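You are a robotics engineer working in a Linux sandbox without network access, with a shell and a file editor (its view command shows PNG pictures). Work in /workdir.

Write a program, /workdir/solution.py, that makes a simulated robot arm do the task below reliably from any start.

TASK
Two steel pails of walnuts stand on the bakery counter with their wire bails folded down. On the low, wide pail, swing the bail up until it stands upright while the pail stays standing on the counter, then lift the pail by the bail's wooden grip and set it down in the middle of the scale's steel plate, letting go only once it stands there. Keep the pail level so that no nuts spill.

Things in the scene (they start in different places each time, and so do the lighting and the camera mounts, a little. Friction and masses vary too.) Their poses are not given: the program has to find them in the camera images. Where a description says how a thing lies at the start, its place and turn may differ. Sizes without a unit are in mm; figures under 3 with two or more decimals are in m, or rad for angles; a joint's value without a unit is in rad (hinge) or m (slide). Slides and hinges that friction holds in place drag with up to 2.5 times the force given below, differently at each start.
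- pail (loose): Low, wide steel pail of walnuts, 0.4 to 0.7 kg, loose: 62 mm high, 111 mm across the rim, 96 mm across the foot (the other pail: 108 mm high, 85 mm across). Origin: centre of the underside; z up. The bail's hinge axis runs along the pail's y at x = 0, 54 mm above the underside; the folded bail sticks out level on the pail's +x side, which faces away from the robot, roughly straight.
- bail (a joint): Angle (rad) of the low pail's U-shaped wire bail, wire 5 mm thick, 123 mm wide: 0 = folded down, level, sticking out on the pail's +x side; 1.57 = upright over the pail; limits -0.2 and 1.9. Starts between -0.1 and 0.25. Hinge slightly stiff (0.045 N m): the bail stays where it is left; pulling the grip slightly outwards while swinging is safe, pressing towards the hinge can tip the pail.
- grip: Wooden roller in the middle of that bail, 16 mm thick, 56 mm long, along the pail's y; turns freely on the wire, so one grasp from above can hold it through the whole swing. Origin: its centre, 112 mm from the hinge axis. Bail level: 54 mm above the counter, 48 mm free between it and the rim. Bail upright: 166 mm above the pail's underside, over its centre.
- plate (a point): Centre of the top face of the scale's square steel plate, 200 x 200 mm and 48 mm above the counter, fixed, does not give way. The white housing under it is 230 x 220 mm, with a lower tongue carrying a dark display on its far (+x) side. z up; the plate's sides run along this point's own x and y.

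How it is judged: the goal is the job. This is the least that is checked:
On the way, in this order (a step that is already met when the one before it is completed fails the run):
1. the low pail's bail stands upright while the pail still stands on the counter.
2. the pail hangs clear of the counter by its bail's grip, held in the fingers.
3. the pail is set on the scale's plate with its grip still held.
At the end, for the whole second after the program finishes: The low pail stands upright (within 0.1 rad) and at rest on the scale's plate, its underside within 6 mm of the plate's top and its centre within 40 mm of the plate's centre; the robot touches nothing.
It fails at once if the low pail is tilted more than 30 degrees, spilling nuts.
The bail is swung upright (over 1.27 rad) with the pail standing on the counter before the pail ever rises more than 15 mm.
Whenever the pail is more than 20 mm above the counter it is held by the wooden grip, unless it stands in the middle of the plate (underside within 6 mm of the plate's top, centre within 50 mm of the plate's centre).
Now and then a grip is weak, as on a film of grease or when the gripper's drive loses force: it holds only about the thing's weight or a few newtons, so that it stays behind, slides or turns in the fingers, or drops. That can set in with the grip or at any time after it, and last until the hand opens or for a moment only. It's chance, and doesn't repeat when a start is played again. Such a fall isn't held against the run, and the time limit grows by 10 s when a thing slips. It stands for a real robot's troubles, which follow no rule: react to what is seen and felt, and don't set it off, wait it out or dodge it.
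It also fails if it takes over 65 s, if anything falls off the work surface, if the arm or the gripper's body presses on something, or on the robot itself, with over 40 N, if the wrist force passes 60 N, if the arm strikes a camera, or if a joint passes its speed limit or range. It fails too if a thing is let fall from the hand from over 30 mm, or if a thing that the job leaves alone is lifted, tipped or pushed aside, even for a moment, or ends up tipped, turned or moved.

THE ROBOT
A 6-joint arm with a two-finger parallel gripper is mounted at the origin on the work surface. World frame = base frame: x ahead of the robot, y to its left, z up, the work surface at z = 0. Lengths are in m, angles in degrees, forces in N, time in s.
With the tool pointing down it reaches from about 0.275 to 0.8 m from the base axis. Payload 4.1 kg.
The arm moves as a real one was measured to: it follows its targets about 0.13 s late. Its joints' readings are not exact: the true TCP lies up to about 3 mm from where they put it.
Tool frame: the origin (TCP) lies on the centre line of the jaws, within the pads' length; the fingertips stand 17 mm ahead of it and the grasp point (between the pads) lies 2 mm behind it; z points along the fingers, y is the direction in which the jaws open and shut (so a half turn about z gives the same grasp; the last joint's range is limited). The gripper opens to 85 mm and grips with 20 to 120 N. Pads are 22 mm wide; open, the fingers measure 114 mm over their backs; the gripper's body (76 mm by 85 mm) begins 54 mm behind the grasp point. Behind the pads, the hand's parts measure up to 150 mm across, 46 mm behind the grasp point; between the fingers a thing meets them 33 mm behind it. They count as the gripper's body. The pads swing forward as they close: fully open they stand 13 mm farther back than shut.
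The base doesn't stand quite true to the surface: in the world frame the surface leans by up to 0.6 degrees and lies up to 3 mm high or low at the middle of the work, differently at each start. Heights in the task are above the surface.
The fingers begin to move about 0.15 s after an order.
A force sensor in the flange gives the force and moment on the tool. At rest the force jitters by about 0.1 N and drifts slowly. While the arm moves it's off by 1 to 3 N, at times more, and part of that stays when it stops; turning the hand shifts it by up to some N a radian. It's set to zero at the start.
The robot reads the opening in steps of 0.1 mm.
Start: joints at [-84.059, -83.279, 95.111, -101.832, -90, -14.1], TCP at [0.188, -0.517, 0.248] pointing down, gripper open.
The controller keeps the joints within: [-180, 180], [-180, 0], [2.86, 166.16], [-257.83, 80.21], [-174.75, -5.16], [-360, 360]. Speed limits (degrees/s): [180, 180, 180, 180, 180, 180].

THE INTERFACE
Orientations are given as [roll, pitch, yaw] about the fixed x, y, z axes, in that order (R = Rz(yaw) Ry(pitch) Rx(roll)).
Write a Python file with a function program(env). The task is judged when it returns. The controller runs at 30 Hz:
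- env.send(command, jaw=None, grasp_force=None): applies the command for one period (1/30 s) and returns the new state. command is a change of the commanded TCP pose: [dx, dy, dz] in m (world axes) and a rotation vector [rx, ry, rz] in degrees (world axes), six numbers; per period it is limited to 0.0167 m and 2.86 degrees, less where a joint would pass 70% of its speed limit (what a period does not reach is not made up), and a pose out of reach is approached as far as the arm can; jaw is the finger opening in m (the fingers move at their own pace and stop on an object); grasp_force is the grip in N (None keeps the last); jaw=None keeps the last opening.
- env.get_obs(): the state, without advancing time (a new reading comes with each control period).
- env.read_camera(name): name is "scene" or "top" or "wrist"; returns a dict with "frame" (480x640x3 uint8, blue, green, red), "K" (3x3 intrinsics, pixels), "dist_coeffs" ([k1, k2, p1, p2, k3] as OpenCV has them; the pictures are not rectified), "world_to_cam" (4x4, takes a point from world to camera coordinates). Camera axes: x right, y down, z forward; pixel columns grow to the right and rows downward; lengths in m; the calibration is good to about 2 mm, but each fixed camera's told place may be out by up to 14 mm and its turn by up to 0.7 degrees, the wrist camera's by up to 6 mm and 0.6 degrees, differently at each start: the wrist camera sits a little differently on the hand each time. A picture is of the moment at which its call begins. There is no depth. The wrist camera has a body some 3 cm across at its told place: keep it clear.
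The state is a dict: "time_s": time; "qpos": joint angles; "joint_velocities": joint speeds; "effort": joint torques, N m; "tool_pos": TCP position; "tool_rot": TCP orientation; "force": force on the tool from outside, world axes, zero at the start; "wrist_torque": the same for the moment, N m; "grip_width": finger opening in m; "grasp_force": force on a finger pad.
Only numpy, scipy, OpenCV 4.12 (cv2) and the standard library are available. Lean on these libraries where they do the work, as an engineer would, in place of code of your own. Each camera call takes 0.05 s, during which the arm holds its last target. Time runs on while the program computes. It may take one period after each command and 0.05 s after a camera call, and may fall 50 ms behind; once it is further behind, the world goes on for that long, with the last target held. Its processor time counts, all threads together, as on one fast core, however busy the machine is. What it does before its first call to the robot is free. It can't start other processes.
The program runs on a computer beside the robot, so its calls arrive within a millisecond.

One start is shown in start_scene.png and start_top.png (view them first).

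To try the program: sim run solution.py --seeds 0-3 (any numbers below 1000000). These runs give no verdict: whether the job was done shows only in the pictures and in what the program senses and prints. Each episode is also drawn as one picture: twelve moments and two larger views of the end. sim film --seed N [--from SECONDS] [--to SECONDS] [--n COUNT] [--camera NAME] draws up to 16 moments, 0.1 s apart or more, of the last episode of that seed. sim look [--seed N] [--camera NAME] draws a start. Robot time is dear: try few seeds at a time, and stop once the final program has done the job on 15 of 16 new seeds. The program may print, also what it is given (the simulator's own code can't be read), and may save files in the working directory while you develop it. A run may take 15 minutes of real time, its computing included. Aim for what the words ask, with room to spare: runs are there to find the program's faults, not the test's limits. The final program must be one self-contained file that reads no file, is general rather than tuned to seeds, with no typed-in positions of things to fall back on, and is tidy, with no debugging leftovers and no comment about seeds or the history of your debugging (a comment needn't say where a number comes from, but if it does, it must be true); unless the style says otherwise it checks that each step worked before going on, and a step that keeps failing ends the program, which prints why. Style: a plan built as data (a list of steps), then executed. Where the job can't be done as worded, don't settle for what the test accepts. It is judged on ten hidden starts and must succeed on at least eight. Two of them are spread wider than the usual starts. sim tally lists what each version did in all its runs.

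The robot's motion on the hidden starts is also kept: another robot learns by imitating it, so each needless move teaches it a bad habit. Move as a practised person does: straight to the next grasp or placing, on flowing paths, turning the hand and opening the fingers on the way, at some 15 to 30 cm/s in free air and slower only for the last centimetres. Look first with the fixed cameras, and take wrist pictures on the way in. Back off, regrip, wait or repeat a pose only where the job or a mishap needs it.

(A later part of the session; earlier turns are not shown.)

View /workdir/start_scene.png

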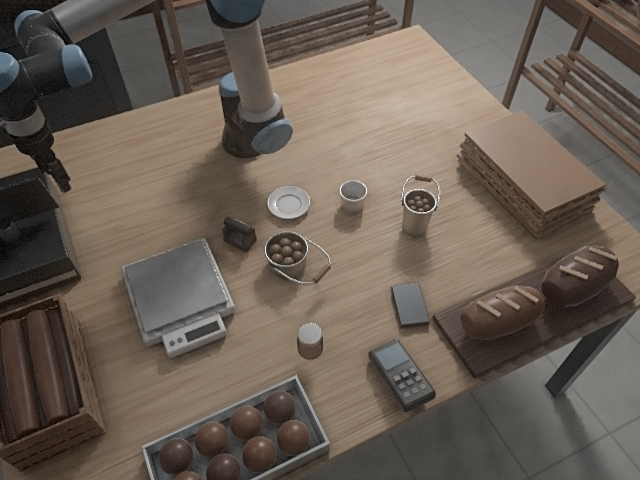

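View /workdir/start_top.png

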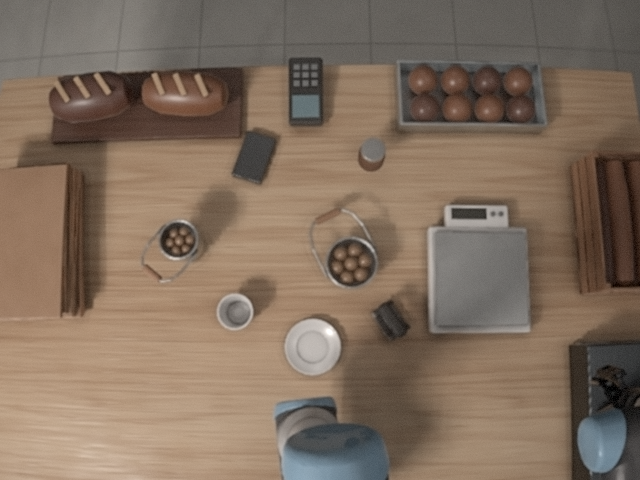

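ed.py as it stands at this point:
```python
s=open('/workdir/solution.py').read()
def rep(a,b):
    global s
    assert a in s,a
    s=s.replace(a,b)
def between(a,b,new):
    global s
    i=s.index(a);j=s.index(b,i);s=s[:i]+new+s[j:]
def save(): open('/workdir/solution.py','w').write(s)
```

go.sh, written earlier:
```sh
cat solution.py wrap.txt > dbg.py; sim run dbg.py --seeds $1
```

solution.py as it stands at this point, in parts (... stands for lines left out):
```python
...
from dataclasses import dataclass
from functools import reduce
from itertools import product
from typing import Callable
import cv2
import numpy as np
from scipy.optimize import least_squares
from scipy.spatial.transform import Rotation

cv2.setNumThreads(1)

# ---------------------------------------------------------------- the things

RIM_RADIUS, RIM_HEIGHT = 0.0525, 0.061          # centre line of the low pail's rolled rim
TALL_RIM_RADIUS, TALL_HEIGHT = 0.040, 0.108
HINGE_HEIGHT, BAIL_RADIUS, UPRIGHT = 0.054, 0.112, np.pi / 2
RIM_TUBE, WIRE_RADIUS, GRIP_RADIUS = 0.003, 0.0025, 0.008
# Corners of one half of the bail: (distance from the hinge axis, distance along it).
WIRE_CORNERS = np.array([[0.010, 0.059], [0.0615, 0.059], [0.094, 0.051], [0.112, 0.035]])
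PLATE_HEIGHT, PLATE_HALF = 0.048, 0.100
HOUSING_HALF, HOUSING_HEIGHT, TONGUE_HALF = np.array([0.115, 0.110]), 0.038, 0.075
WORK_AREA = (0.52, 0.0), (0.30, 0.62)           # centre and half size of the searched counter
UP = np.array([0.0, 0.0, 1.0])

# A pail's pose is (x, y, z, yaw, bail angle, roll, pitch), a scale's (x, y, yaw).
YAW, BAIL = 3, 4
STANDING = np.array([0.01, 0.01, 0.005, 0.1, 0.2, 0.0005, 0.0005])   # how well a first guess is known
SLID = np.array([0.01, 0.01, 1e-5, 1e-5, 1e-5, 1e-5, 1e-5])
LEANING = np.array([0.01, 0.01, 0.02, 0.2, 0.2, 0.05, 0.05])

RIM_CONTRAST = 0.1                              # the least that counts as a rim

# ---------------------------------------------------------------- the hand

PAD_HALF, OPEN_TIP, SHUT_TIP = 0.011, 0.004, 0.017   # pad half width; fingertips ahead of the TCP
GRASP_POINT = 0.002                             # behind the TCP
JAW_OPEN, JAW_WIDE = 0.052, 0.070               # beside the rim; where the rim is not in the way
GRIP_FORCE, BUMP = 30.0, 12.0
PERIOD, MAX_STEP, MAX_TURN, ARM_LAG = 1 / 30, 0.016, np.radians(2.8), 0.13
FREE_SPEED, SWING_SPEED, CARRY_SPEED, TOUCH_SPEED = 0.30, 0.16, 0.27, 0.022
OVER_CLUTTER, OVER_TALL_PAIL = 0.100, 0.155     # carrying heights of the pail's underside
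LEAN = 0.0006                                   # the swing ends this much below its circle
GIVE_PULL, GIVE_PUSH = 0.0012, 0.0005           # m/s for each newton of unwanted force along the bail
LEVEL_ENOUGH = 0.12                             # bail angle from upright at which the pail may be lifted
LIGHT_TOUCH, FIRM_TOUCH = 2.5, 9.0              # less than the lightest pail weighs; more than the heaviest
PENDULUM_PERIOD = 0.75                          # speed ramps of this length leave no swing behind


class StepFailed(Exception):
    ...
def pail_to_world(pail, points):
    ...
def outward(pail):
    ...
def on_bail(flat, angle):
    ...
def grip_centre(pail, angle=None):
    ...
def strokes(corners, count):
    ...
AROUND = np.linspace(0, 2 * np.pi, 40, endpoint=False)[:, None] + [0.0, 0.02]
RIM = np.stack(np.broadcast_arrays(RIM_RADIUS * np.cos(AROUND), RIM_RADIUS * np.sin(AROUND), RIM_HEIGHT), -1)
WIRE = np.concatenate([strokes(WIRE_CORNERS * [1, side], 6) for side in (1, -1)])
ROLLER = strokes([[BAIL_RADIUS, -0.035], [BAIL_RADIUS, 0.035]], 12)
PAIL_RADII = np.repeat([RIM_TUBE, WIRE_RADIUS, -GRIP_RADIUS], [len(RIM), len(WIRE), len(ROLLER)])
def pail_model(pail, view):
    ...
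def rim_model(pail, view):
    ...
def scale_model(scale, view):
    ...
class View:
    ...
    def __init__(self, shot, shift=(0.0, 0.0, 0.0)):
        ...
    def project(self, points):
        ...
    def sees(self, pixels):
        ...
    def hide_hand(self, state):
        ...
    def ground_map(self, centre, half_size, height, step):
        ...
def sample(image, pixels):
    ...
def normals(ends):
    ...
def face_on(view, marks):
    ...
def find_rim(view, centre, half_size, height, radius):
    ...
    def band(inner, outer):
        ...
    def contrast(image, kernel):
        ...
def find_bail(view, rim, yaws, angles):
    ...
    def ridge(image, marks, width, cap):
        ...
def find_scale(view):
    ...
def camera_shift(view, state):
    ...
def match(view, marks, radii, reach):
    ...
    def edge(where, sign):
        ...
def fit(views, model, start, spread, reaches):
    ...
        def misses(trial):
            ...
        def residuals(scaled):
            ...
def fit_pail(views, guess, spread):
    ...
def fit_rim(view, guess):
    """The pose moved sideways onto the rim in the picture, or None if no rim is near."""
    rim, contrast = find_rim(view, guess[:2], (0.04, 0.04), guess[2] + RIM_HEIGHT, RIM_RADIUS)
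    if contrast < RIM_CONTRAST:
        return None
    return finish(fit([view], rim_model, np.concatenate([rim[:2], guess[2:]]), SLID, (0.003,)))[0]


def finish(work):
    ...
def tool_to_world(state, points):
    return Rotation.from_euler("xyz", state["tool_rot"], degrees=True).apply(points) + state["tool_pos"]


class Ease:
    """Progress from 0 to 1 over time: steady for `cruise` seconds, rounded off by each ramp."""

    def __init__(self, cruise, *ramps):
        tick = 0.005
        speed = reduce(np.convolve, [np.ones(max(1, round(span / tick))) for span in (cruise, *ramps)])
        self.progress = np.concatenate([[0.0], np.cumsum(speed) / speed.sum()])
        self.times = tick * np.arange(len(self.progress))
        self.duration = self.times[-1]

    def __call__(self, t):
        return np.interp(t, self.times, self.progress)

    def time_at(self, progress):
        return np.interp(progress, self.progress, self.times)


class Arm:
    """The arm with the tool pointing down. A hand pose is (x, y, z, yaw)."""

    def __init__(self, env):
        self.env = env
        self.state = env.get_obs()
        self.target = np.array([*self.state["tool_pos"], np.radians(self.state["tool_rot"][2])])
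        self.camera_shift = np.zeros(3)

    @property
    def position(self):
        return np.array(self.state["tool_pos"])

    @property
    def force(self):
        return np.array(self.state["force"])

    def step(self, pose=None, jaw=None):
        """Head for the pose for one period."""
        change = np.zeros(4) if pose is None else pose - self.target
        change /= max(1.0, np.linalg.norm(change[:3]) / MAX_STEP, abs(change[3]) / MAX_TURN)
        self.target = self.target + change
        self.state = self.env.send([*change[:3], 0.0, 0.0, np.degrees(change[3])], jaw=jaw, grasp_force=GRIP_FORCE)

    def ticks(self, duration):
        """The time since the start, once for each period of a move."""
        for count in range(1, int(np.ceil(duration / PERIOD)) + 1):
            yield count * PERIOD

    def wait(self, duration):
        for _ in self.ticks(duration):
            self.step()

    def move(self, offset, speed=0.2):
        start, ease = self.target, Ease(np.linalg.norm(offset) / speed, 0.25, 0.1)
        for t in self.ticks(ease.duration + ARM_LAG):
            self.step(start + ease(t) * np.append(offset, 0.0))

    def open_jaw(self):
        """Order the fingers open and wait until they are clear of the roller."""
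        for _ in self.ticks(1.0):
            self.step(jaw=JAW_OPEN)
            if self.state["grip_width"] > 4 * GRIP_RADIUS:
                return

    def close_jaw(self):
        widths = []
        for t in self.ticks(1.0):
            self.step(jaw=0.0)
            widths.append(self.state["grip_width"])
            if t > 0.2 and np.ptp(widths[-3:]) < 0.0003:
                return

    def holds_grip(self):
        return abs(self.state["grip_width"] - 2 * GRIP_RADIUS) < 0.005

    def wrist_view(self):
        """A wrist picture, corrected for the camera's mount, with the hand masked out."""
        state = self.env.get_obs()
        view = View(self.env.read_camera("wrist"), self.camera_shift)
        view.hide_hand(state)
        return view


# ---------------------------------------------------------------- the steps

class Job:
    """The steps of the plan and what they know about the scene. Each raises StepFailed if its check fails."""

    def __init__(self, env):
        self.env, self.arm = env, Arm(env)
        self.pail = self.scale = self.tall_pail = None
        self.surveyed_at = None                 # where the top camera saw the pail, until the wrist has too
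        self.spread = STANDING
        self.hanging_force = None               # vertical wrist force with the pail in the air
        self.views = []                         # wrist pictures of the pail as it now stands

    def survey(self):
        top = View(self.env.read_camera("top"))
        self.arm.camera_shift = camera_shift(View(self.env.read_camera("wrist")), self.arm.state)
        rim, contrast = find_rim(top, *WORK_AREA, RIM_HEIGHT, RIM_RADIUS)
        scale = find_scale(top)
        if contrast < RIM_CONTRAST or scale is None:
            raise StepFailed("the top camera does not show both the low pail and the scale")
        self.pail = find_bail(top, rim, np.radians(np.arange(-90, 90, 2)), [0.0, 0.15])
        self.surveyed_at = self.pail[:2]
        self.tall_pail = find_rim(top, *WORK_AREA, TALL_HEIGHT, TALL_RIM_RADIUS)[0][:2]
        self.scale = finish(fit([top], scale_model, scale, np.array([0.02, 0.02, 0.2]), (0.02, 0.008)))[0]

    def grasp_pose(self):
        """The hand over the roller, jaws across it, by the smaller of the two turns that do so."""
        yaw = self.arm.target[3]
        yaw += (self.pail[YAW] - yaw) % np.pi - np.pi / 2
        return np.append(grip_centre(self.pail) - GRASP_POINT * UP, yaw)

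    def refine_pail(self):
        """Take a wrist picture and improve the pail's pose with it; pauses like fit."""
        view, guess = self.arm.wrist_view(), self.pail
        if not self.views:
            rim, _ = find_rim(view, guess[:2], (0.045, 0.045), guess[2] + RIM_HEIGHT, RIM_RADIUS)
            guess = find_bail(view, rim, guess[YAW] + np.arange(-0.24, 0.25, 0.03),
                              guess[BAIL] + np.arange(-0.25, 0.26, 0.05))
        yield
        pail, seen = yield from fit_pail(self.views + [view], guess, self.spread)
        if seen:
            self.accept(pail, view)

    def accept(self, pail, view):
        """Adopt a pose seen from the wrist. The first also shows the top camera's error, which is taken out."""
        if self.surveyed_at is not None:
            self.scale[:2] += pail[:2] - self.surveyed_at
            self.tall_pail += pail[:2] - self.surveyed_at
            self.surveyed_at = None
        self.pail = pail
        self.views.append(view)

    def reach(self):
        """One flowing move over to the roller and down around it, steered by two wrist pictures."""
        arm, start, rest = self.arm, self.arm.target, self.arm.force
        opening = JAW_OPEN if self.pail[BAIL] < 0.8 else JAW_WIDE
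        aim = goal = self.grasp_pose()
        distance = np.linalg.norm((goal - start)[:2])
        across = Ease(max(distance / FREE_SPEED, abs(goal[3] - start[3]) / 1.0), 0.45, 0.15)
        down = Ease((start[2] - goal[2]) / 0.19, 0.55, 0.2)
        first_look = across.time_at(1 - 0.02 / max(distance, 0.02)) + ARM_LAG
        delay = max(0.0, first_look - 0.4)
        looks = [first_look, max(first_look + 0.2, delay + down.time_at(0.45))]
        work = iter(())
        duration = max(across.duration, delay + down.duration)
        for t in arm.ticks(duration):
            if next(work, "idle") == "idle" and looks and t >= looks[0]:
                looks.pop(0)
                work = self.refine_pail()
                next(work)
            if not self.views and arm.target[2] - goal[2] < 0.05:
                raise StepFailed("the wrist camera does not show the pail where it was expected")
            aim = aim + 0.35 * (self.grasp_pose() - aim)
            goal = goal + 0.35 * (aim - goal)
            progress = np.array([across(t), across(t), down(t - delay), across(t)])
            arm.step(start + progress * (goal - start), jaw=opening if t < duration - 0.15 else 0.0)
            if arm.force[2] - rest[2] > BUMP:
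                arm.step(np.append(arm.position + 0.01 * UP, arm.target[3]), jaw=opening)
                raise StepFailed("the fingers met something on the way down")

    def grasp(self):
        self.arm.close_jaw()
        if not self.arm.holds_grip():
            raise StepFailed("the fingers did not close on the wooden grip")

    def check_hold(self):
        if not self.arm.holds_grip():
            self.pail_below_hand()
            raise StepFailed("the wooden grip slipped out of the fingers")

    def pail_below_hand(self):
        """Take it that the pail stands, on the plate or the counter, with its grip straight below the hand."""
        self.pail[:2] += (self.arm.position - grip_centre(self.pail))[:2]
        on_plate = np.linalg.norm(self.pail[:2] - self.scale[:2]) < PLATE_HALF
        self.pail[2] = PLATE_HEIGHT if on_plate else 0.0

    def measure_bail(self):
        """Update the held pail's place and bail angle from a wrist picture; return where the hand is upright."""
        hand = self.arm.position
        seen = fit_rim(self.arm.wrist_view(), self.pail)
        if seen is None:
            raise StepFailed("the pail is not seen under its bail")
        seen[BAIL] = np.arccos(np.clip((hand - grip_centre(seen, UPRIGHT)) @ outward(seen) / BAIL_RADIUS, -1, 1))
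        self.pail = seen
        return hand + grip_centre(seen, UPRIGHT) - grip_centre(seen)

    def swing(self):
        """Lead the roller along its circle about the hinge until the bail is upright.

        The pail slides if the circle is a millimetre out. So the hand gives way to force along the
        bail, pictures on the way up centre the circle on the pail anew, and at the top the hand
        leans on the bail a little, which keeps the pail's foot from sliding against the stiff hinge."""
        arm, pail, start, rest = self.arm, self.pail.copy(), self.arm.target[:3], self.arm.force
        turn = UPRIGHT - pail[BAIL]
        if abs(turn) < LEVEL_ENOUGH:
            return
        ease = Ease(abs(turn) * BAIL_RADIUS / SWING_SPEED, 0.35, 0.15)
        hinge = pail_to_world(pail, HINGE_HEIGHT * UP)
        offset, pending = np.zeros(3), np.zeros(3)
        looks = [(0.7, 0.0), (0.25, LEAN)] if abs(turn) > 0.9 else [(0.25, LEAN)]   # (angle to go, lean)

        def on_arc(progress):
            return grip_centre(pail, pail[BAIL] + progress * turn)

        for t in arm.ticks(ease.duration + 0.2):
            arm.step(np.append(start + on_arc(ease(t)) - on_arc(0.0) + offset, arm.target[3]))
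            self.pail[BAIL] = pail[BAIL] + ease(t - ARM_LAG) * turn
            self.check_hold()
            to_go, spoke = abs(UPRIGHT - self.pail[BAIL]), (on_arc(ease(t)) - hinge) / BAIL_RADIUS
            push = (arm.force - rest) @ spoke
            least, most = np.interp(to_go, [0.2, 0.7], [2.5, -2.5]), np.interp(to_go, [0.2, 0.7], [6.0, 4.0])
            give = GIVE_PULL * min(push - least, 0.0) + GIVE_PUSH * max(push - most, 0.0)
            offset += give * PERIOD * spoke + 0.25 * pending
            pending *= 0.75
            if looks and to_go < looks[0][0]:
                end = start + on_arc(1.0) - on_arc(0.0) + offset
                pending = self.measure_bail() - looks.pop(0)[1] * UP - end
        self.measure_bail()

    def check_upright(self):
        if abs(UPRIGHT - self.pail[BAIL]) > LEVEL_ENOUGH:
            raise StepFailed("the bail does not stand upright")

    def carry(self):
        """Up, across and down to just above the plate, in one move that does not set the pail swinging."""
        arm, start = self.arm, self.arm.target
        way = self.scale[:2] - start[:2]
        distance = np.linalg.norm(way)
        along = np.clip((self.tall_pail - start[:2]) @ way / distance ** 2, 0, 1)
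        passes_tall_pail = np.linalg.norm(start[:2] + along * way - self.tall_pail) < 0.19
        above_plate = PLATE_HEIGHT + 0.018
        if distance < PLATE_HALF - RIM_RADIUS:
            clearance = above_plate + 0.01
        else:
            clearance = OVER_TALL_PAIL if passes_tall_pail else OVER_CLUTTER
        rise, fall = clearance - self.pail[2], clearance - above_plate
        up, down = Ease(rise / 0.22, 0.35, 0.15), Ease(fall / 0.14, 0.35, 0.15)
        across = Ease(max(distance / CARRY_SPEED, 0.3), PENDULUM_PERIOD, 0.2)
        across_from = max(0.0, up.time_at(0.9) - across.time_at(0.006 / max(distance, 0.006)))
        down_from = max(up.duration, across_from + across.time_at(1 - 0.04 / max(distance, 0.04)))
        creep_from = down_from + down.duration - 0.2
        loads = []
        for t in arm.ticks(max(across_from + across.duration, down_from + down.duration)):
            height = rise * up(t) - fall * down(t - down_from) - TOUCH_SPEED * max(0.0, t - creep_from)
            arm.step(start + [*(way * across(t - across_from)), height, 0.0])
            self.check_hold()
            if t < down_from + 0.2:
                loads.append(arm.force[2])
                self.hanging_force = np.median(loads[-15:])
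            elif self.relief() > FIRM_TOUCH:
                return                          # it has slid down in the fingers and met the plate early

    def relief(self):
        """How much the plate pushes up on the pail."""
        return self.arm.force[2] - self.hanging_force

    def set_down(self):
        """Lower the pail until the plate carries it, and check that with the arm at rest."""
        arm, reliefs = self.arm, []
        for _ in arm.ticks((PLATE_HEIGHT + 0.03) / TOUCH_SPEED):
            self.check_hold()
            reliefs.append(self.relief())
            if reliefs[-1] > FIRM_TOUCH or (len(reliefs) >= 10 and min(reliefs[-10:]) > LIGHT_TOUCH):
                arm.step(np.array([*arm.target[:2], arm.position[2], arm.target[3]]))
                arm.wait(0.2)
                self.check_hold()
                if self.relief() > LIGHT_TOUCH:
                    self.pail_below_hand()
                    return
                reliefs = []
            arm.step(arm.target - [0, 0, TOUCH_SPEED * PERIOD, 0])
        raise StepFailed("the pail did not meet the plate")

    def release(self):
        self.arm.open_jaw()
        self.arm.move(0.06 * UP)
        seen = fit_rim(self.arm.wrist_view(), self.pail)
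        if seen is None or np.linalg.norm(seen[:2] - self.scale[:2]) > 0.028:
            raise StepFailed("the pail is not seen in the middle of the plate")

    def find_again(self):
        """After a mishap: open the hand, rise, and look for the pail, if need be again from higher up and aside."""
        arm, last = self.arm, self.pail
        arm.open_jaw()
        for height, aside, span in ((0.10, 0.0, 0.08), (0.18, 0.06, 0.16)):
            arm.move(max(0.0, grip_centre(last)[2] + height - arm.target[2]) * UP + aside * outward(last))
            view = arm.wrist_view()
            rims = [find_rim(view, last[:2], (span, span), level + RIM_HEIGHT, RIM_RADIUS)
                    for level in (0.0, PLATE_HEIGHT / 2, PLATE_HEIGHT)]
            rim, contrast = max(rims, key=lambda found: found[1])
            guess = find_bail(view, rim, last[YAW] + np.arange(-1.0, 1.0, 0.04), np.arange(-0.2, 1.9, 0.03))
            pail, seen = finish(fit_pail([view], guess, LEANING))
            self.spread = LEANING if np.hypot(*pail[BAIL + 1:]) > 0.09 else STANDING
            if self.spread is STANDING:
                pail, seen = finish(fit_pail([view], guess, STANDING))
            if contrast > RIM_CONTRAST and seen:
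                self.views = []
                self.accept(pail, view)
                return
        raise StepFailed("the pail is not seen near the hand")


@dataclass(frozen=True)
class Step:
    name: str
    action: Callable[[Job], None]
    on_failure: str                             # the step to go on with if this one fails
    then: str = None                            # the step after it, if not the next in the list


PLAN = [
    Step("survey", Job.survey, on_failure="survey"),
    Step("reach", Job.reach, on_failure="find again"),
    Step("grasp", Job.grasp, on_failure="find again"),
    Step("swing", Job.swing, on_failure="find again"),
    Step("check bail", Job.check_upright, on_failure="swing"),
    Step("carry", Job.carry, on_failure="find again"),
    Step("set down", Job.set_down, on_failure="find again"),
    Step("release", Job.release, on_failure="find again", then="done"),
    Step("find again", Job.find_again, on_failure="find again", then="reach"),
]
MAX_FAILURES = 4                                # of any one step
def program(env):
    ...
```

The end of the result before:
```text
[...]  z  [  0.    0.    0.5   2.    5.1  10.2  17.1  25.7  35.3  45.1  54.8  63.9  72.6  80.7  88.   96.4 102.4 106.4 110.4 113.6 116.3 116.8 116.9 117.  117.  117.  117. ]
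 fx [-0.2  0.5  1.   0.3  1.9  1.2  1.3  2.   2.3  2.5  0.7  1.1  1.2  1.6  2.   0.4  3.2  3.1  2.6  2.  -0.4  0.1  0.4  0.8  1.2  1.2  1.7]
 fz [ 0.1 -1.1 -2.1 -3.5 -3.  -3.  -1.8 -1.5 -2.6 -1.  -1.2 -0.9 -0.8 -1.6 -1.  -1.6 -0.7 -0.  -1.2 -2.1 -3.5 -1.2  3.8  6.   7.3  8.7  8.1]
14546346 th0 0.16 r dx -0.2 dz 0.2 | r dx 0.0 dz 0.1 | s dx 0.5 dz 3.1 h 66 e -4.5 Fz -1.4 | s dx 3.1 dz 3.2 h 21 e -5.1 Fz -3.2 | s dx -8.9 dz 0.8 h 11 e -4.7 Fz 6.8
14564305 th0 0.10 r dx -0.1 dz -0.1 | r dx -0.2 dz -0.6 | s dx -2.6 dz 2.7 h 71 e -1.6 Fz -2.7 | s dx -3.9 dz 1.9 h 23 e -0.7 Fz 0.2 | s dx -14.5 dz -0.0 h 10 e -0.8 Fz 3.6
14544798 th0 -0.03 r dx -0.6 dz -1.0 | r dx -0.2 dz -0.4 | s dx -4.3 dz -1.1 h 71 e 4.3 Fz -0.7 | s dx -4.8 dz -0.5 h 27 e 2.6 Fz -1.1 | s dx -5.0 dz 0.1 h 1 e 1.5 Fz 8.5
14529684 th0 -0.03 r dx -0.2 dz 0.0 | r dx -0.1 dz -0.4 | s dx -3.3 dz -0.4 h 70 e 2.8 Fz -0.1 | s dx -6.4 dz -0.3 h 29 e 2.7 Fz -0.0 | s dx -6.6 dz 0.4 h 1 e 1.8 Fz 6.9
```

```bash
cd /workdir; python3 - <<'E'
from ed import *
rep("SLID = np.array([0.01, 0.01, 1e-5,","SLID = np.array([0.01, 0.01, 0.005,")
rep('''"""The pose moved sideways onto the rim''','''"""The pose moved, without turning, onto the rim''')
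rep("SLID, (0.003,))","SLID, (0.003, 0.002))")
between("    def measure_bail","    def swing",'''    def measure_bail(self):
        """Update the held pail's pose from a wrist picture; return the hand's place for an upright bail.

        A rim seen too high means that the stiff hinge has rocked the pail back on its foot. The
        pose kept is the one in which it stands flat again."""
        hand = self.arm.position
        seen = fit_rim(self.arm.wrist_view(), self.pail)
        if seen is None:
            raise StepFailed("the pail is not seen under its bail")
        rocked = np.clip(seen[2] - self.pail[2] - 0.0007, 0.0, 0.003)
        seen[2] = self.pail[2] + rocked
        seen[BAIL] = np.arccos(np.clip((hand - grip_centre(seen, UPRIGHT)) @ outward(seen) / BAIL_RADIUS, -1, 1))
        self.pail = seen.copy()
        self.pail[:3] += rocked * (RIM_HEIGHT / FOOT_RADIUS * outward(seen) - UP)
        return hand + grip_centre(self.pail, UPRIGHT) - grip_centre(seen)

''')
rep("TALL_RIM_RADIUS, TALL","FOOT_RADIUS = 0.048\nTALL_RIM_RADIUS, TALL")
save()
E
for s in 112 100; do sh go.sh $s "" | grep -E "seed.*ran|stopped|swing|reach|fail|tag|peaks"; done; sh go.sh 114-117 "" | grep -E "seed.*ran|stopped|swing|reach|fail|tag|peaks|stands"
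```

```text
seed 112: ran (14.97 s)
  peaks (forces smoothed over 0.04 s; joint_speed as a share of its limit): {'wrist_N': 15.58, 'joint_speed': 0.3}
    reach     t=4.87 [0.6202 0.2457 0.0637] F [ 0.3 -0.5  0.3] w 0.0506 0.0 [ 0.5159  0.2825 -0.0065 -0.3382  0.1545 -0.     -0.    ]  
    swing     t=7.00 [0.5228 0.2805 0.1535] F [ 1.7 -2.9 13.1] w 0.0151 30.4 [ 0.5201  0.2807 -0.0065 -0.3382  1.5452 -0.     -0.    ] minGF 29.2 maxFz 16.1 
    tag 14601624
seed 100: ran (14.27 s)
  peaks (forces smoothed over 0.04 s; joint_speed as a share of its limit): {'wrist_N': 12.25, 'joint_speed': 0.3}
    reach     t=4.60 [0.6092 0.1968 0.0627] F [-1.6  0.3 -0.1] w 0.0462 0.0 [ 0.5025  0.229  -0.0007 -0.2927  0.0956 -0.0001  0.    ]  
    swing     t=6.73 [0.5014 0.2295 0.1625] F [ 0.2 -0.9  8.7] w 0.0149 30.1 [ 0.5007  0.228  -0.0007 -0.2927  1.5683 -0.0001  0.    ] minGF 29.2 maxFz 8.8 
    tag 14617816
seed 114: ran (13.97 s)
  peaks (forces smoothed over 0.04 s; joint_speed as a share of its limit): {'wrist_N': 13.83, 'joint_speed': 0.23}
    reach     t=4.33 [0.5539 0.1002 0.045 ] F [-0.3  0.3 -0.4] w 0.0462 0.0 [ 0.4478  0.0648 -0.0042  0.3212 -0.0306 -0.0001 -0.0001]  
    swing     t=6.57 [0.4467 0.0644 0.1602] F [0.6 2.8 9. ] w 0.0149 30.2 [ 0.4469  0.0637 -0.0042  0.3212  1.5666 -0.0001 -0.0001] minGF 29.2 maxFz 10.8 
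    The pail stands on the scale.
    tag 14633974
seed 115: ran (12.29 s, 0.09 s of it while the program computed)
  peaks (forces smoothed over 0.04 s; joint_speed as a share of its limit): {'wrist_N': 13.22, 'joint_speed': 0.26}
    reach     t=3.89 [ 0.5423 -0.1105  0.0457] F [1.1 0.3 0. ] w 0.0462 0.0 [ 0.4306 -0.1157 -0.0029  0.0467 -0.0366 -0.     -0.0001]  
    swing     t=6.12 [ 0.4271 -0.1162  0.163 ] F [ 1.7  2.8 10.4] w 0.0149 30.3 [ 0.4266 -0.1152 -0.0029  0.0467  1.5667 -0.     -0.0001] minGF 29.2 maxFz 13.9 
    The pail stands on the scale.
    tag 14632775
seed 116: ran (15.11 s, 0.11 s of it while the program computed)
  peaks (forces smoothed over 0.04 s; joint_speed as a share of its limit): {'wrist_N': 9.92, 'joint_speed': 0.27}
    reach     t=5.11 [0.527  0.3029 0.0771] F [ 1.1 -0.5  0.1] w 0.0506 0.0 [ 0.4219  0.2732 -0.0002  0.2758  0.2211 -0.0001 -0.0001]  
    swing     t=7.21 [0.423  0.2736 0.162 ] F [1.6 0.3 9.8] w 0.0149 30.2 [ 0.4233  0.2727 -0.0002  0.2758  1.5668 -0.0001 -0.0001] minGF 29.2 maxFz 10.5 
    The pail stands on the scale.
    tag 14639084
seed 117: ran (15.52 s, 0.05 s of it while the program computed)
  peaks (forces smoothed over 0.04 s; joint_speed as a share of its limit): {'wrist_N': 11.05, 'joint_speed': 0.34}
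    reach     t=5.08 [0.5006 0.3558 0.0795] F [-2.7 -1.2 -0.1] w 0.0506 0.0 [ 0.3941  0.3814  0.0035 -0.2355  0.2086  0.0001 -0.0001]  
    swing     t=7.18 [0.3933 0.3818 0.1673] F [-2.2 -3.   8.2] w 0.0149 30.1 [ 0.393   0.3825  0.0035 -0.2355  1.5669  0.0001 -0.0001] minGF 29.2 maxFz 8.3 
    The pail stands on the scale.
    tag 14635263
```

```bash
cd /workdir; python3 - <<'E'
from ed import *
rep("LEAN = 0.0006 ","LEAN = 0.0005 ")
rep("WORK_AREA = (0.52, 0.0), (0.30, 0.62) ","WORK_AREA = (0.50, 0.0), (0.34, 0.62) ")
rep("        distance = np.linalg.norm(way)\n","        distance = max(np.linalg.norm(way), 0.001)\n")
rep('''                if self.relief() > LIGHT_TOUCH:
                    self.pail_below_hand()
                    return
                reliefs = []
            arm.step(arm.target - [0, 0, TOUCH_SPEED * PERIOD, 0])
        raise StepFailed("the pail did not meet the plate")
''','''                if self.relief() > LIGHT_TOUCH:
                    break
                reliefs = []
            arm.step(arm.target - [0, 0, TOUCH_SPEED * PERIOD, 0])
        self.pail_below_hand()
        if arm.position[2] < grip_centre(self.pail)[2] - PLATE_HEIGHT / 2:
            raise StepFailed("the pail did not meet the plate")
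''')
save()
E
cat solution.py
cat > t4.py <<'E'
from solution import *
import pickle
d=pickle.load(open('d/g0.pkl','rb'));R=[]
for i in [1,2,3]+list(range(6,51)):
    c=dict(d['top']);c['frame']=cv2.imread('pics/look_%d.png'%i);v=View(c)
    p,s=find_rim(v,*WORK_AREA,RIM_HEIGHT,RIM_RADIUS);q,_=find_rim(v,*WORK_AREA,TALL_HEIGHT,TALL_RIM_RADIUS)
    sc=find_scale(v);f=finish(fit([v], scale_model, sc, np.array([0.02, 0.02, 0.2]), (0.02, 0.008)))[0]
    R.append([*p[:2],s,*q[:2],*f,*(f-sc)])
np.set_printoptions(precision=3,suppress=True,linewidth=150);print(np.min(R,0),np.max(R,0),sep='\n')
E
python3 t4.py
(cat solution.py; echo "FAULTS=[]
_c=Job.carry
def _carry(j):
    j.pail[2]+=0.024;_c(j)
PLAN[5]=Step('carry',_carry,'find again')"; cat wrap.txt) > dbg2.py; sim run dbg2.py --seeds 109
```

```text
"""Swing up the low pail's bail, lift the pail by its wooden grip and stand it on the scale.

The top camera finds the things, the wrist camera refines the pail's pose on the way in, and the
finger opening and the wrist force tell how the grip and the set-down are going. PLAN, at the end
of the file, lists the steps. Units are m, rad, N and s.
"""
from dataclasses import dataclass
from functools import reduce
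from itertools import product
from typing import Callable

import cv2
import numpy as np
from scipy.optimize import least_squares
from scipy.spatial.transform import Rotation

cv2.setNumThreads(1)

# ---------------------------------------------------------------- the things

RIM_RADIUS, RIM_HEIGHT = 0.0525, 0.061          # centre line of the low pail's rolled rim
FOOT_RADIUS = 0.048
TALL_RIM_RADIUS, TALL_HEIGHT = 0.040, 0.108
HINGE_HEIGHT, BAIL_RADIUS, UPRIGHT = 0.054, 0.112, np.pi / 2
RIM_TUBE, WIRE_RADIUS, GRIP_RADIUS = 0.003, 0.0025, 0.008
# Corners of one half of the bail: (distance from the hinge axis, distance along it).
WIRE_CORNERS = np.array([[0.010, 0.059], [0.0615, 0.059], [0.094, 0.051], [0.112, 0.035]])
PLATE_HEIGHT, PLATE_HALF = 0.048, 0.100
HOUSING_HALF, HOUSING_HEIGHT, TONGUE_HALF = np.array([0.115, 0.110]), 0.038, 0.075
WORK_AREA = (0.50, 0.0), (0.34, 0.62)           # centre and half size of the searched counter
UP = np.array([0.0, 0.0, 1.0])

# A pail's pose is (x, y, z, yaw, bail angle, roll, pitch), a scale's (x, y, yaw).
YAW, BAIL = 3, 4
STANDING = np.array([0.01, 0.01, 0.005, 0.1, 0.2, 0.0005, 0.0005])   # how well a first guess is known
SLID = np.array([0.01, 0.01, 0.005, 1e-5, 1e-5, 1e-5, 1e-5])
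LEANING = np.array([0.01, 0.01, 0.02, 0.2, 0.2, 0.05, 0.05])

RIM_CONTRAST = 0.1                              # the least that counts as a rim

# ---------------------------------------------------------------- the hand

PAD_HALF, OPEN_TIP, SHUT_TIP = 0.011, 0.004, 0.017   # pad half width; fingertips ahead of the TCP
GRASP_POINT = 0.002                             # behind the TCP
JAW_OPEN, JAW_WIDE = 0.052, 0.070               # beside the rim; where the rim is not in the way
GRIP_FORCE, BUMP = 30.0, 12.0
PERIOD, MAX_STEP, MAX_TURN, ARM_LAG = 1 / 30, 0.016, np.radians(2.8), 0.13
FREE_SPEED, SWING_SPEED, CARRY_SPEED, TOUCH_SPEED = 0.30, 0.16, 0.27, 0.022
OVER_CLUTTER, OVER_TALL_PAIL = 0.100, 0.155     # carrying heights of the pail's underside
LEAN = 0.0005                                   # the swing ends this much below its circle
GIVE_PULL, GIVE_PUSH = 0.0012, 0.0005           # m/s for each newton of unwanted force along the bail
LEVEL_ENOUGH = 0.12                             # bail angle from upright at which the pail may be lifted
LIGHT_TOUCH, FIRM_TOUCH = 2.5, 9.0              # less than the lightest pail weighs; more than the heaviest
PENDULUM_PERIOD = 0.75                          # speed ramps of this length leave no swing behind


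class StepFailed(Exception):
    """A step's check did not hold."""


def pail_to_world(pail, points):
    return Rotation.from_euler("xyz", [pail[5], pail[6], pail[YAW]]).apply(points) + pail[:3]


def outward(pail):
    """The direction in which the folded bail sticks out."""
    return pail_to_world(pail, [1.0, 0.0, 0.0]) - pail[:3]


def on_bail(flat, angle):
    """Pail-frame positions of points given in the bail's plane."""
    out, along = flat[..., 0], flat[..., 1]
    return np.stack(np.broadcast_arrays(out * np.cos(angle), along, HINGE_HEIGHT + out * np.sin(angle)), -1)


def grip_centre(pail, angle=None):
    return pail_to_world(pail, on_bail(np.array([BAIL_RADIUS, 0.0]), pail[BAIL] if angle is None else angle))


def strokes(corners, count):
    """Short strokes (n, 2 ends, dimensions) spread along a polyline, away from its corners."""
    corners = np.asarray(corners, float)
    at = np.linspace(0.15, 0.85, count)[:, None] + [0.0, 0.02]
    return np.concatenate([a + at[..., None] * (b - a) for a, b in zip(corners, corners[1:])])


AROUND = np.linspace(0, 2 * np.pi, 40, endpoint=False)[:, None] + [0.0, 0.02]
RIM = np.stack(np.broadcast_arrays(RIM_RADIUS * np.cos(AROUND), RIM_RADIUS * np.sin(AROUND), RIM_HEIGHT), -1)
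WIRE = np.concatenate([strokes(WIRE_CORNERS * [1, side], 6) for side in (1, -1)])
ROLLER = strokes([[BAIL_RADIUS, -0.035], [BAIL_RADIUS, 0.035]], 12)
PAIL_RADII = np.repeat([RIM_TUBE, WIRE_RADIUS, -GRIP_RADIUS], [len(RIM), len(WIRE), len(ROLLER)])


def pail_model(pail, view):
    """Rim, wire and roller as strokes, with their radii."""
    local = np.concatenate([RIM, on_bail(WIRE, pail[BAIL]), on_bail(ROLLER, pail[BAIL])])
    return pail_to_world(pail, local.reshape(-1, 3)).reshape(-1, 2, 3), PAIL_RADII


def rim_model(pail, view):
    marks, radii = pail_model(pail, view)
    return marks[:len(RIM)], radii[:len(RIM)]


def scale_model(scale, view):
    """The housing's outline against the counter, without the stretch that the tongue covers."""
    x, y = HOUSING_HALF
    sides = [([[-x, y, 0], [x, y, 0]], 12), ([[-x, -y, 0], [-x, y, 0]], 12), ([[x, -y, 0], [-x, -y, 0]], 12),
             ([[x, -TONGUE_HALF, 0], [x, -y, 0]], 3), ([[x, y, 0], [x, TONGUE_HALF, 0]], 3)]
    marks = []
    for side, count in sides:
        a, b = Rotation.from_euler("z", scale[2]).apply(side) + [scale[0], scale[1], 0]
        wall_in_sight = np.cross(UP, b - a) @ (view.eye - a) > 0
        marks.append(strokes([b, a], count) + (0 if wall_in_sight else HOUSING_HEIGHT) * UP)
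    marks = np.concatenate(marks)
    return marks, np.zeros(len(marks))


# ---------------------------------------------------------------- seeing

class View:
    """One picture with its calibration, as three images.

    `light` is the log brightness, `steel` is high on grey things and low on wood and nuts, and
    `russet` is high on what is bright and redder than the counter, as the roller is."""

    def __init__(self, shot, shift=(0.0, 0.0, 0.0)):
        frame = cv2.GaussianBlur(shot["frame"].astype(np.float32), (0, 0), 0.7) + 8
        blue, self.light, red = cv2.split(cv2.log(frame))
        self.steel = blue - red
        counter_red, counter_light = np.median((red - self.light)[::8, ::8]), np.median(self.light[::8, ::8])
        self.russet = cv2.max(red - self.light - counter_red, 0.0) * cv2.exp(cv2.min(self.light - counter_light, -0.3))
        self.K, self.dist = np.array(shot["K"], float), np.array(shot["dist_coeffs"], float)
        self.to_cam = np.array(shot["world_to_cam"], float)
        self.to_cam[:3, 3] += shift
        self.eye = np.linalg.inv(self.to_cam)[:3, 3]
        self.clear = np.ones(frame.shape[:2], np.uint8)     # zero where the hand is in the way

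    def project(self, points):
        """Pixels of an array of world points (quicker than cv2.projectPoints, which adds Jacobians)."""
        local = points @ self.to_cam[:3, :3].T + self.to_cam[:3, 3]
        flat = local[..., :2] / np.maximum(local[..., 2:], 0.01)
        r2 = np.minimum((flat ** 2).sum(-1, keepdims=True), 1.5)
        k1, k2, _, _, k3 = self.dist
        return flat * (1 + r2 * (k1 + r2 * (k2 + r2 * k3))) * np.diag(self.K)[:2] + self.K[:2, 2]

    def sees(self, pixels):
        return cv2.remap(self.clear, pixels.astype(np.float32), None, cv2.INTER_NEAREST) > 0

    def hide_hand(self, state):
        """Mark the fingers, and everything below them in the picture, as not to be used."""
        gap = state["grip_width"] / 2
        tip = np.interp(2 * gap, [0.0, 0.05, 0.085], [SHUT_TIP, 0.013, OPEN_TIP])
        finger = np.array(list(product((-0.013, 0.013), (gap - 0.001, gap + 0.016), (tip, -0.035))))
        for side in (1, -1):
            corners = self.project(tool_to_world(state, finger * [1, side, 1]))
            cv2.fillConvexPoly(self.clear, cv2.convexHull(corners.astype(np.int32)), 0)
        self.clear[int(self.project(tool_to_world(state, [-0.018, 0.0, tip]))[1]):] = 0

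    def ground_map(self, centre, half_size, height, step):
        """The picture laid out on a level plane: world points, their pixels, and which are seen."""
        x, y = (c + np.arange(-h, h, step) for c, h in zip(centre, half_size))
        points = np.stack(np.broadcast_arrays(x[:, None], y[None, :], height), -1)
        pixels = self.project(points)
        return points, pixels, self.sees(pixels)


def sample(image, pixels):
    return cv2.remap(image, pixels.astype(np.float32), None, cv2.INTER_LINEAR, borderMode=cv2.BORDER_REPLICATE)


def normals(ends):
    along = ends[..., 1, :] - ends[..., 0, :]
    return along[..., ::-1] * [1, -1] / (np.linalg.norm(along, axis=-1, keepdims=True) + 1e-9)


def face_on(view, marks):
    """Which strokes are seen from the side; one that points at the camera has no reliable outline."""
    along, sight = marks[..., 1, :] - marks[..., 0, :], marks[..., 0, :] - view.eye
    return (along * sight).sum(-1) ** 2 < 0.88 * (along ** 2).sum(-1) * (sight ** 2).sum(-1)


def find_rim(view, centre, half_size, height, radius):
    """The best light, grey ring around dark, brown contents within the area: (centre, contrast)."""
    step, margin = 0.002, 34
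    points, pixels, seen = view.ground_map(centre, np.add(half_size, margin * step), height, step)
    ticks = np.arange(-margin, margin + 1) * step
    r = np.hypot(*np.meshgrid(ticks, ticks))

    def band(inner, outer):
        kernel = ((r >= inner) & (r < outer)).astype(np.float32)
        return kernel / kernel.sum()

    def contrast(image, kernel):
        laid_out = sample(image, pixels)
        laid_out[~seen] = np.median(image[::8, ::8])
        return cv2.matchTemplate(laid_out, kernel, cv2.TM_CCORR)

    ring = band(radius - 0.002, radius + 0.002)
    score = np.minimum(contrast(view.steel, ring - band(0, radius - 0.012)),
                       0.5 * contrast(view.light, ring - band(radius - 0.009, radius - 0.005)))
    best = np.unravel_index(score.argmax(), score.shape)
    return points[margin:, margin:][best], score[best]


def find_bail(view, rim, yaws, angles):
    """The pose of the pail with this rim centre that shows grey wire and a brown roller best."""
    base = rim - RIM_HEIGHT * UP
    yaw, angle = (grid.reshape(-1, 1, 1) for grid in np.meshgrid(yaws, angles))
    cos, sin = np.cos(yaw), np.sin(yaw)

    def ridge(image, marks, width, cap):
        x, y, z = np.moveaxis(on_bail(marks, angle), -1, 0)
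        placed = np.stack([cos * x - sin * y, sin * x + cos * y, z], -1) + base
        ends, depth = view.project(placed), np.linalg.norm(placed[:, :, :1] - view.eye, axis=-1)
        at, side = ends[:, :, 0], normals(ends) * width * view.K[0, 0] / depth
        height = sample(image, at) - (sample(image, at + side) + sample(image, at - side)) / 2
        return (np.tanh(np.maximum(height, 0) / cap) * view.sees(at) * face_on(view, placed)).mean(1)

    best = np.argmax(ridge(view.steel, WIRE[::2], 0.007, 0.25) + ridge(view.russet, ROLLER, 0.012, 0.12))
    return np.array([*base, yaw.flat[best], angle.flat[best], 0.0, 0.0])


def find_scale(view):
    """The middle of the widest grey patch and the turn of its outline, or None if it is too small."""
    step = 0.003
    points, pixels, seen = view.ground_map(*WORK_AREA, HOUSING_HEIGHT / 2, step)
    steel = sample(view.steel, pixels)
    grey = (steel > np.percentile(steel[seen], [50, 97]).mean()) & seen
    grey = cv2.morphologyEx(grey.astype(np.uint8), cv2.MORPH_CLOSE, np.ones((3, 3), np.uint8))
    depth = cv2.distanceTransform(np.pad(grey, 1), cv2.DIST_L2, 5)[1:-1, 1:-1] * step
    if depth.max() < 0.9 * PLATE_HALF:
        return None
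    middle = points[depth > depth.max() - 0.004].mean(0)
    near = np.linalg.norm(points - middle, axis=-1) < np.linalg.norm(HOUSING_HALF)
    core = points[near & (depth > 0.045)][:, :2]
    turn = cv2.minAreaRect(core.astype(np.float32))[2]
    return np.array([*middle[:2], np.radians((turn + 45) % 90 - 45)])


def camera_shift(view, state):
    """How far the wrist camera is off its told place, from the edges of the fully open pads."""
    y = state["grip_width"] / 2
    edge = np.array([[PAD_HALF, y, OPEN_TIP], [-PAD_HALF, y, OPEN_TIP], [-PAD_HALF, y, OPEN_TIP - 0.025]])
    marks = np.concatenate([strokes(edge, 8), strokes(edge[::-1] * [1, -1, 1], 8)])
    marks = tool_to_world(state, marks.reshape(-1, 3)).reshape(-1, 2, 3)
    inward = -normals(view.project(marks))
    shift = np.zeros(3)
    for span, count, gap in ((0.008, 17, 2.5), (0.0012, 11, 1.0)):
        ticks = np.linspace(-span, span, count)
        shifts = shift + np.stack(np.meshgrid(ticks, ticks, ticks), -1).reshape(-1, 3)
        pixels = view.project(marks[:, 0] + (shifts @ view.to_cam[:3, :3])[:, None])
        rise = np.exp(sample(view.light, pixels + gap * inward)) - np.exp(sample(view.light, pixels - gap * inward))
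        shift = shifts[np.sqrt(np.maximum(rise, 0)).mean(1).argmax()]
    return shift


def match(view, marks, radii, reach):
    """Look across each stroke, `reach` to either side, for the feature it stands for.

    A positive radius asks for a grey band of that half width, a negative one for a russet band,
    and zero for a step from brown to grey. Returns which were found, where, and the normals."""
    ends = view.project(marks)
    at, normal = ends[:, 0], normals(ends)
    pixels_per_m = (view.K[0, 0] / ((marks[:, 0] - view.eye) @ view.to_cam[2, :3]))[:, None]
    offsets, radius = pixels_per_m * np.linspace(-reach, reach, 41), pixels_per_m * radii[:, None]

    def edge(where, sign):
        pixels = at[:, None] + where[..., None] * normal[:, None]
        steel, russet, light = (sample(image, pixels + normal[:, None]) - sample(image, pixels - normal[:, None])
                                for image in (view.steel, view.russet, view.light))
        colour = np.where(radius < 0, 0.5 * steel - russet, steel)
        return np.maximum(sign * colour + 0.2 * np.abs(light), 0) * view.sees(pixels)

    rise = edge(offsets - radius, 1)
    response = np.where(radius == 0, rise, np.sqrt(rise * edge(offsets + radius, -1)))
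    rows, best = np.arange(len(at)), response.argmax(1)
    found = (response[rows, best] > 0.03) & (best > 0) & (best < 40) & face_on(view, marks)
    if (radii < 0).any():                       # the roller hides the strokes that lie behind it
        roller = radii < 0
        gap = np.linalg.norm(at[:, None] - at[roller], axis=-1) + radius[roller].T
        found &= roller | (gap.min(1) > radius[:, 0] + 2)
    return found, at + offsets[rows, best][:, None] * normal, normal


def fit(views, model, start, spread, reaches):
    """Fit model(pose, view) to the views; `spread` says how well each part of `start` is known.

    A generator that pauses between rounds, so that the arm can be kept moving. It returns the
    pose and, for each stroke, whether it lies on its feature in one of the views."""
    pose = start
    for reach in reaches:
        matches = [match(view, *model(pose, view), reach) for view in views]

        def misses(trial):
            return np.array([((view.project(model(trial, view)[0][:, 0]) - pixels) * normal).sum(1) * found
< truncated lines 297-415 >
...nv.read_camera("wrist"), self.camera_shift)
        view.hide_hand(state)
        return view


# ---------------------------------------------------------------- the steps

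class Job:
    """The steps of the plan and what they know about the scene. Each raises StepFailed if its check fails."""

    def __init__(self, env):
        self.env, self.arm = env, Arm(env)
        self.pail = self.scale = self.tall_pail = None
        self.surveyed_at = None                 # where the top camera saw the pail, until the wrist has too
        self.spread = STANDING
        self.hanging_force = None               # vertical wrist force with the pail in the air
        self.views = []                         # wrist pictures of the pail as it now stands

    def survey(self):
        top = View(self.env.read_camera("top"))
        self.arm.camera_shift = camera_shift(View(self.env.read_camera("wrist")), self.arm.state)
        rim, contrast = find_rim(top, *WORK_AREA, RIM_HEIGHT, RIM_RADIUS)
        scale = find_scale(top)
        if contrast < RIM_CONTRAST or scale is None:
            raise StepFailed("the top camera does not show both the low pail and the scale")
        self.pail = find_bail(top, rim, np.radians(np.arange(-90, 90, 2)), [0.0, 0.15])
        self.surveyed_at = self.pail[:2]
        self.tall_pail = find_rim(top, *WORK_AREA, TALL_HEIGHT, TALL_RIM_RADIUS)[0][:2]
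        self.scale = finish(fit([top], scale_model, scale, np.array([0.02, 0.02, 0.2]), (0.02, 0.008)))[0]

    def grasp_pose(self):
        """The hand over the roller, jaws across it, by the smaller of the two turns that do so."""
        yaw = self.arm.target[3]
        yaw += (self.pail[YAW] - yaw) % np.pi - np.pi / 2
        return np.append(grip_centre(self.pail) - GRASP_POINT * UP, yaw)

    def refine_pail(self):
        """Take a wrist picture and improve the pail's pose with it; pauses like fit."""
        view, guess = self.arm.wrist_view(), self.pail
        if not self.views:
            rim, _ = find_rim(view, guess[:2], (0.045, 0.045), guess[2] + RIM_HEIGHT, RIM_RADIUS)
            guess = find_bail(view, rim, guess[YAW] + np.arange(-0.24, 0.25, 0.03),
                              guess[BAIL] + np.arange(-0.25, 0.26, 0.05))
        yield
        pail, seen = yield from fit_pail(self.views + [view], guess, self.spread)
        if seen:
            self.accept(pail, view)

    def accept(self, pail, view):
        """Adopt a pose seen from the wrist. The first also shows the top camera's error, which is taken out."""
        if self.surveyed_at is not None:
            self.scale[:2] += pail[:2] - self.surveyed_at
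            self.tall_pail += pail[:2] - self.surveyed_at
            self.surveyed_at = None
        self.pail = pail
        self.views.append(view)

    def reach(self):
        """One flowing move over to the roller and down around it, steered by two wrist pictures."""
        arm, start, rest = self.arm, self.arm.target, self.arm.force
        opening = JAW_OPEN if self.pail[BAIL] < 0.8 else JAW_WIDE
        aim = goal = self.grasp_pose()
        distance = np.linalg.norm((goal - start)[:2])
        across = Ease(max(distance / FREE_SPEED, abs(goal[3] - start[3]) / 1.0), 0.45, 0.15)
        down = Ease((start[2] - goal[2]) / 0.19, 0.55, 0.2)
        first_look = across.time_at(1 - 0.02 / max(distance, 0.02)) + ARM_LAG
        delay = max(0.0, first_look - 0.4)
        looks = [first_look, max(first_look + 0.2, delay + down.time_at(0.45))]
        work = iter(())
        duration = max(across.duration, delay + down.duration)
        for t in arm.ticks(duration):
            if next(work, "idle") == "idle" and looks and t >= looks[0]:
                looks.pop(0)
                work = self.refine_pail()
                next(work)
            if not self.views and arm.target[2] - goal[2] < 0.05:
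                raise StepFailed("the wrist camera does not show the pail where it was expected")
            aim = aim + 0.35 * (self.grasp_pose() - aim)
            goal = goal + 0.35 * (aim - goal)
            progress = np.array([across(t), across(t), down(t - delay), across(t)])
            arm.step(start + progress * (goal - start), jaw=opening if t < duration - 0.15 else 0.0)
            if arm.force[2] - rest[2] > BUMP:
                arm.step(np.append(arm.position + 0.01 * UP, arm.target[3]), jaw=opening)
                raise StepFailed("the fingers met something on the way down")

    def grasp(self):
        self.arm.close_jaw()
        if not self.arm.holds_grip():
            raise StepFailed("the fingers did not close on the wooden grip")

    def check_hold(self):
        if not self.arm.holds_grip():
            self.pail_below_hand()
            raise StepFailed("the wooden grip slipped out of the fingers")

    def pail_below_hand(self):
        """Take it that the pail stands, on the plate or the counter, with its grip straight below the hand."""
        self.pail[:2] += (self.arm.position - grip_centre(self.pail))[:2]
        on_plate = np.linalg.norm(self.pail[:2] - self.scale[:2]) < PLATE_HALF
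        self.pail[2] = PLATE_HEIGHT if on_plate else 0.0

    def measure_bail(self):
        """Update the held pail's pose from a wrist picture; return the hand's place for an upright bail.

        A rim seen too high means that the stiff hinge has rocked the pail back on its foot. The
        pose kept is the one in which it stands flat again."""
        hand = self.arm.position
        seen = fit_rim(self.arm.wrist_view(), self.pail)
        if seen is None:
            raise StepFailed("the pail is not seen under its bail")
        rocked = np.clip(seen[2] - self.pail[2] - 0.0007, 0.0, 0.003)
        seen[2] = self.pail[2] + rocked
        seen[BAIL] = np.arccos(np.clip((hand - grip_centre(seen, UPRIGHT)) @ outward(seen) / BAIL_RADIUS, -1, 1))
        self.pail = seen.copy()
        self.pail[:3] += rocked * (RIM_HEIGHT / FOOT_RADIUS * outward(seen) - UP)
        return hand + grip_centre(self.pail, UPRIGHT) - grip_centre(seen)

    def swing(self):
        """Lead the roller along its circle about the hinge until the bail is upright.

        The pail slides if the circle is a millimetre out. So the hand gives way to force along the
        bail, pictures on the way up centre the circle on the pail anew, and at the top the hand
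        leans on the bail a little, which keeps the pail's foot from sliding against the stiff hinge."""
        arm, pail, start, rest = self.arm, self.pail.copy(), self.arm.target[:3], self.arm.force
        turn = UPRIGHT - pail[BAIL]
        if abs(turn) < LEVEL_ENOUGH:
            return
        ease = Ease(abs(turn) * BAIL_RADIUS / SWING_SPEED, 0.35, 0.15)
        hinge = pail_to_world(pail, HINGE_HEIGHT * UP)
        offset, pending = np.zeros(3), np.zeros(3)
        looks = [(0.7, 0.0), (0.25, LEAN)] if abs(turn) > 0.9 else [(0.25, LEAN)]   # (angle to go, lean)

        def on_arc(progress):
            return grip_centre(pail, pail[BAIL] + progress * turn)

        for t in arm.ticks(ease.duration + 0.2):
            arm.step(np.append(start + on_arc(ease(t)) - on_arc(0.0) + offset, arm.target[3]))
            self.pail[BAIL] = pail[BAIL] + ease(t - ARM_LAG) * turn
            self.check_hold()
            to_go, spoke = abs(UPRIGHT - self.pail[BAIL]), (on_arc(ease(t)) - hinge) / BAIL_RADIUS
            push = (arm.force - rest) @ spoke
            least, most = np.interp(to_go, [0.2, 0.7], [2.5, -2.5]), np.interp(to_go, [0.2, 0.7], [6.0, 4.0])
            give = GIVE_PULL * min(push - least, 0.0) + GIVE_PUSH * max(push - most, 0.0)
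            offset += give * PERIOD * spoke + 0.25 * pending
            pending *= 0.75
            if looks and to_go < looks[0][0]:
                end = start + on_arc(1.0) - on_arc(0.0) + offset
                pending = self.measure_bail() - looks.pop(0)[1] * UP - end
        self.measure_bail()

    def check_upright(self):
        if abs(UPRIGHT - self.pail[BAIL]) > LEVEL_ENOUGH:
            raise StepFailed("the bail does not stand upright")

    def carry(self):
        """Up, across and down to just above the plate, in one move that does not set the pail swinging."""
        arm, start = self.arm, self.arm.target
        way = self.scale[:2] - start[:2]
        distance = max(np.linalg.norm(way), 0.001)
        along = np.clip((self.tall_pail - start[:2]) @ way / distance ** 2, 0, 1)
        passes_tall_pail = np.linalg.norm(start[:2] + along * way - self.tall_pail) < 0.19
        above_plate = PLATE_HEIGHT + 0.018
        if distance < PLATE_HALF - RIM_RADIUS:
            clearance = above_plate + 0.01
        else:
            clearance = OVER_TALL_PAIL if passes_tall_pail else OVER_CLUTTER
        rise, fall = clearance - self.pail[2], clearance - above_plate
        up, down = Ease(rise / 0.22, 0.35, 0.15), Ease(fall / 0.14, 0.35, 0.15)
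        across = Ease(max(distance / CARRY_SPEED, 0.3), PENDULUM_PERIOD, 0.2)
        across_from = max(0.0, up.time_at(0.9) - across.time_at(0.006 / max(distance, 0.006)))
        down_from = max(up.duration, across_from + across.time_at(1 - 0.04 / max(distance, 0.04)))
        creep_from = down_from + down.duration - 0.2
        loads = []
        for t in arm.ticks(max(across_from + across.duration, down_from + down.duration)):
            height = rise * up(t) - fall * down(t - down_from) - TOUCH_SPEED * max(0.0, t - creep_from)
            arm.step(start + [*(way * across(t - across_from)), height, 0.0])
            self.check_hold()
            if t < down_from + 0.2:
                loads.append(arm.force[2])
                self.hanging_force = np.median(loads[-15:])
            elif self.relief() > FIRM_TOUCH:
                return                          # it has slid down in the fingers and met the plate early

    def relief(self):
        """How much the plate pushes up on the pail."""
        return self.arm.force[2] - self.hanging_force

    def set_down(self):
        """Lower the pail until the plate carries it, and check that with the arm at rest."""
        arm, reliefs = self.arm, []
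        for _ in arm.ticks((PLATE_HEIGHT + 0.03) / TOUCH_SPEED):
            self.check_hold()
            reliefs.append(self.relief())
            if reliefs[-1] > FIRM_TOUCH or (len(reliefs) >= 10 and min(reliefs[-10:]) > LIGHT_TOUCH):
                arm.step(np.array([*arm.target[:2], arm.position[2], arm.target[3]]))
                arm.wait(0.2)
                self.check_hold()
                if self.relief() > LIGHT_TOUCH:
                    break
                reliefs = []
            arm.step(arm.target - [0, 0, TOUCH_SPEED * PERIOD, 0])
        self.pail_below_hand()
        if arm.position[2] < grip_centre(self.pail)[2] - PLATE_HEIGHT / 2:
            raise StepFailed("the pail did not meet the plate")

    def release(self):
        self.arm.open_jaw()
        self.arm.move(0.06 * UP)
        seen = fit_rim(self.arm.wrist_view(), self.pail)
        if seen is None or np.linalg.norm(seen[:2] - self.scale[:2]) > 0.028:
            raise StepFailed("the pail is not seen in the middle of the plate")

    def find_again(self):
        """After a mishap: open the hand, rise, and look for the pail, if need be again from higher up and aside."""
        arm, last = self.arm, self.pail
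        arm.open_jaw()
        for height, aside, span in ((0.10, 0.0, 0.08), (0.18, 0.06, 0.16)):
            arm.move(max(0.0, grip_centre(last)[2] + height - arm.target[2]) * UP + aside * outward(last))
            view = arm.wrist_view()
            rims = [find_rim(view, last[:2], (span, span), level + RIM_HEIGHT, RIM_RADIUS)
                    for level in (0.0, PLATE_HEIGHT / 2, PLATE_HEIGHT)]
            rim, contrast = max(rims, key=lambda found: found[1])
            guess = find_bail(view, rim, last[YAW] + np.arange(-1.0, 1.0, 0.04), np.arange(-0.2, 1.9, 0.03))
            pail, seen = finish(fit_pail([view], guess, LEANING))
            self.spread = LEANING if np.hypot(*pail[BAIL + 1:]) > 0.09 else STANDING
            if self.spread is STANDING:
                pail, seen = finish(fit_pail([view], guess, STANDING))
            if contrast > RIM_CONTRAST and seen:
                self.views = []
                self.accept(pail, view)
                return
        raise StepFailed("the pail is not seen near the hand")


@dataclass(frozen=True)
class Step:
    name: str
    action: Callable[[Job], None]
    on_failure: str                             # the step to go on with if this one fails
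    then: str = None                            # the step after it, if not the next in the list


PLAN = [
    Step("survey", Job.survey, on_failure="survey"),
    Step("reach", Job.reach, on_failure="find again"),
    Step("grasp", Job.grasp, on_failure="find again"),
    Step("swing", Job.swing, on_failure="find again"),
    Step("check bail", Job.check_upright, on_failure="swing"),
    Step("carry", Job.carry, on_failure="find again"),
    Step("set down", Job.set_down, on_failure="find again"),
    Step("release", Job.release, on_failure="find again", then="done"),
    Step("find again", Job.find_again, on_failure="find again", then="reach"),
]
MAX_FAILURES = 4                                # of any one step


def program(env):
    job, names = Job(env), [step.name for step in PLAN]
    failures = dict.fromkeys(names, 0)
    name = names[0]
    while name != "done":
        index = names.index(name)
        step = PLAN[index]
        try:
            step.action(job)
            name = step.then or names[index + 1]
        except StepFailed as reason:
            failures[name] += 1
            print(f"Step '{name}' failed: {reason}.")
            if failures[name] >= MAX_FAILURES:
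                print(f"Giving up: '{name}' failed {MAX_FAILURES} times.")
                return
            name = step.on_failure
    print("The pail stands on the scale.")
[ 0.348 -0.134  0.212  0.412 -0.084  0.328 -0.466 -0.269 -0.018 -0.004 -0.018]
[ 0.584  0.422  0.333  0.55   0.332  0.61  -0.229  0.25  -0.01   0.006  0.016]
seed 109: ran (10.73 s)
  peaks (forces smoothed over 0.04 s; joint_speed as a share of its limit): {'wrist_N': 49.8, 'joint_speed': 0.3}
  printed:
    reach     t=3.60 [ 0.535  -0.165   0.0532] F [0.1 0.8 0.9] w 0.0462 0.0 [ 0.4253 -0.1427  0.0027 -0.2008 -0.0194 -0.     -0.0001]  
    swing     t=5.83 [ 0.4232 -0.1424  0.166 ] F [ 1.   2.1 10.5] w 0.0149 30.5 [ 0.4131 -0.141   0.0027 -0.2008  1.48   -0.     -0.0001] minGF 29.2 maxFz 10.7 
    carry     t=8.05 [ 0.4907 -0.3726  0.2158] F [-5.   8.3 46.4] w 0.0149 34.0  minGF 29.3 maxFz 46.4 
    set down  t=8.28 [ 0.4913 -0.3738  0.2169] F [ 0.7  3.5 12. ] w 0.0149 30.9  minGF 30.9 maxFz 57.8 
    release   t=9.38 [ 0.4908 -0.3738  0.2755] F [ 0.2  0.5 -0.5] w 0.0519 0.0   
    The pail stands on the scale.
    tag 14688823
seed 109 drawn, picture: /workdir/pics/film_45_109.png
1 run
```

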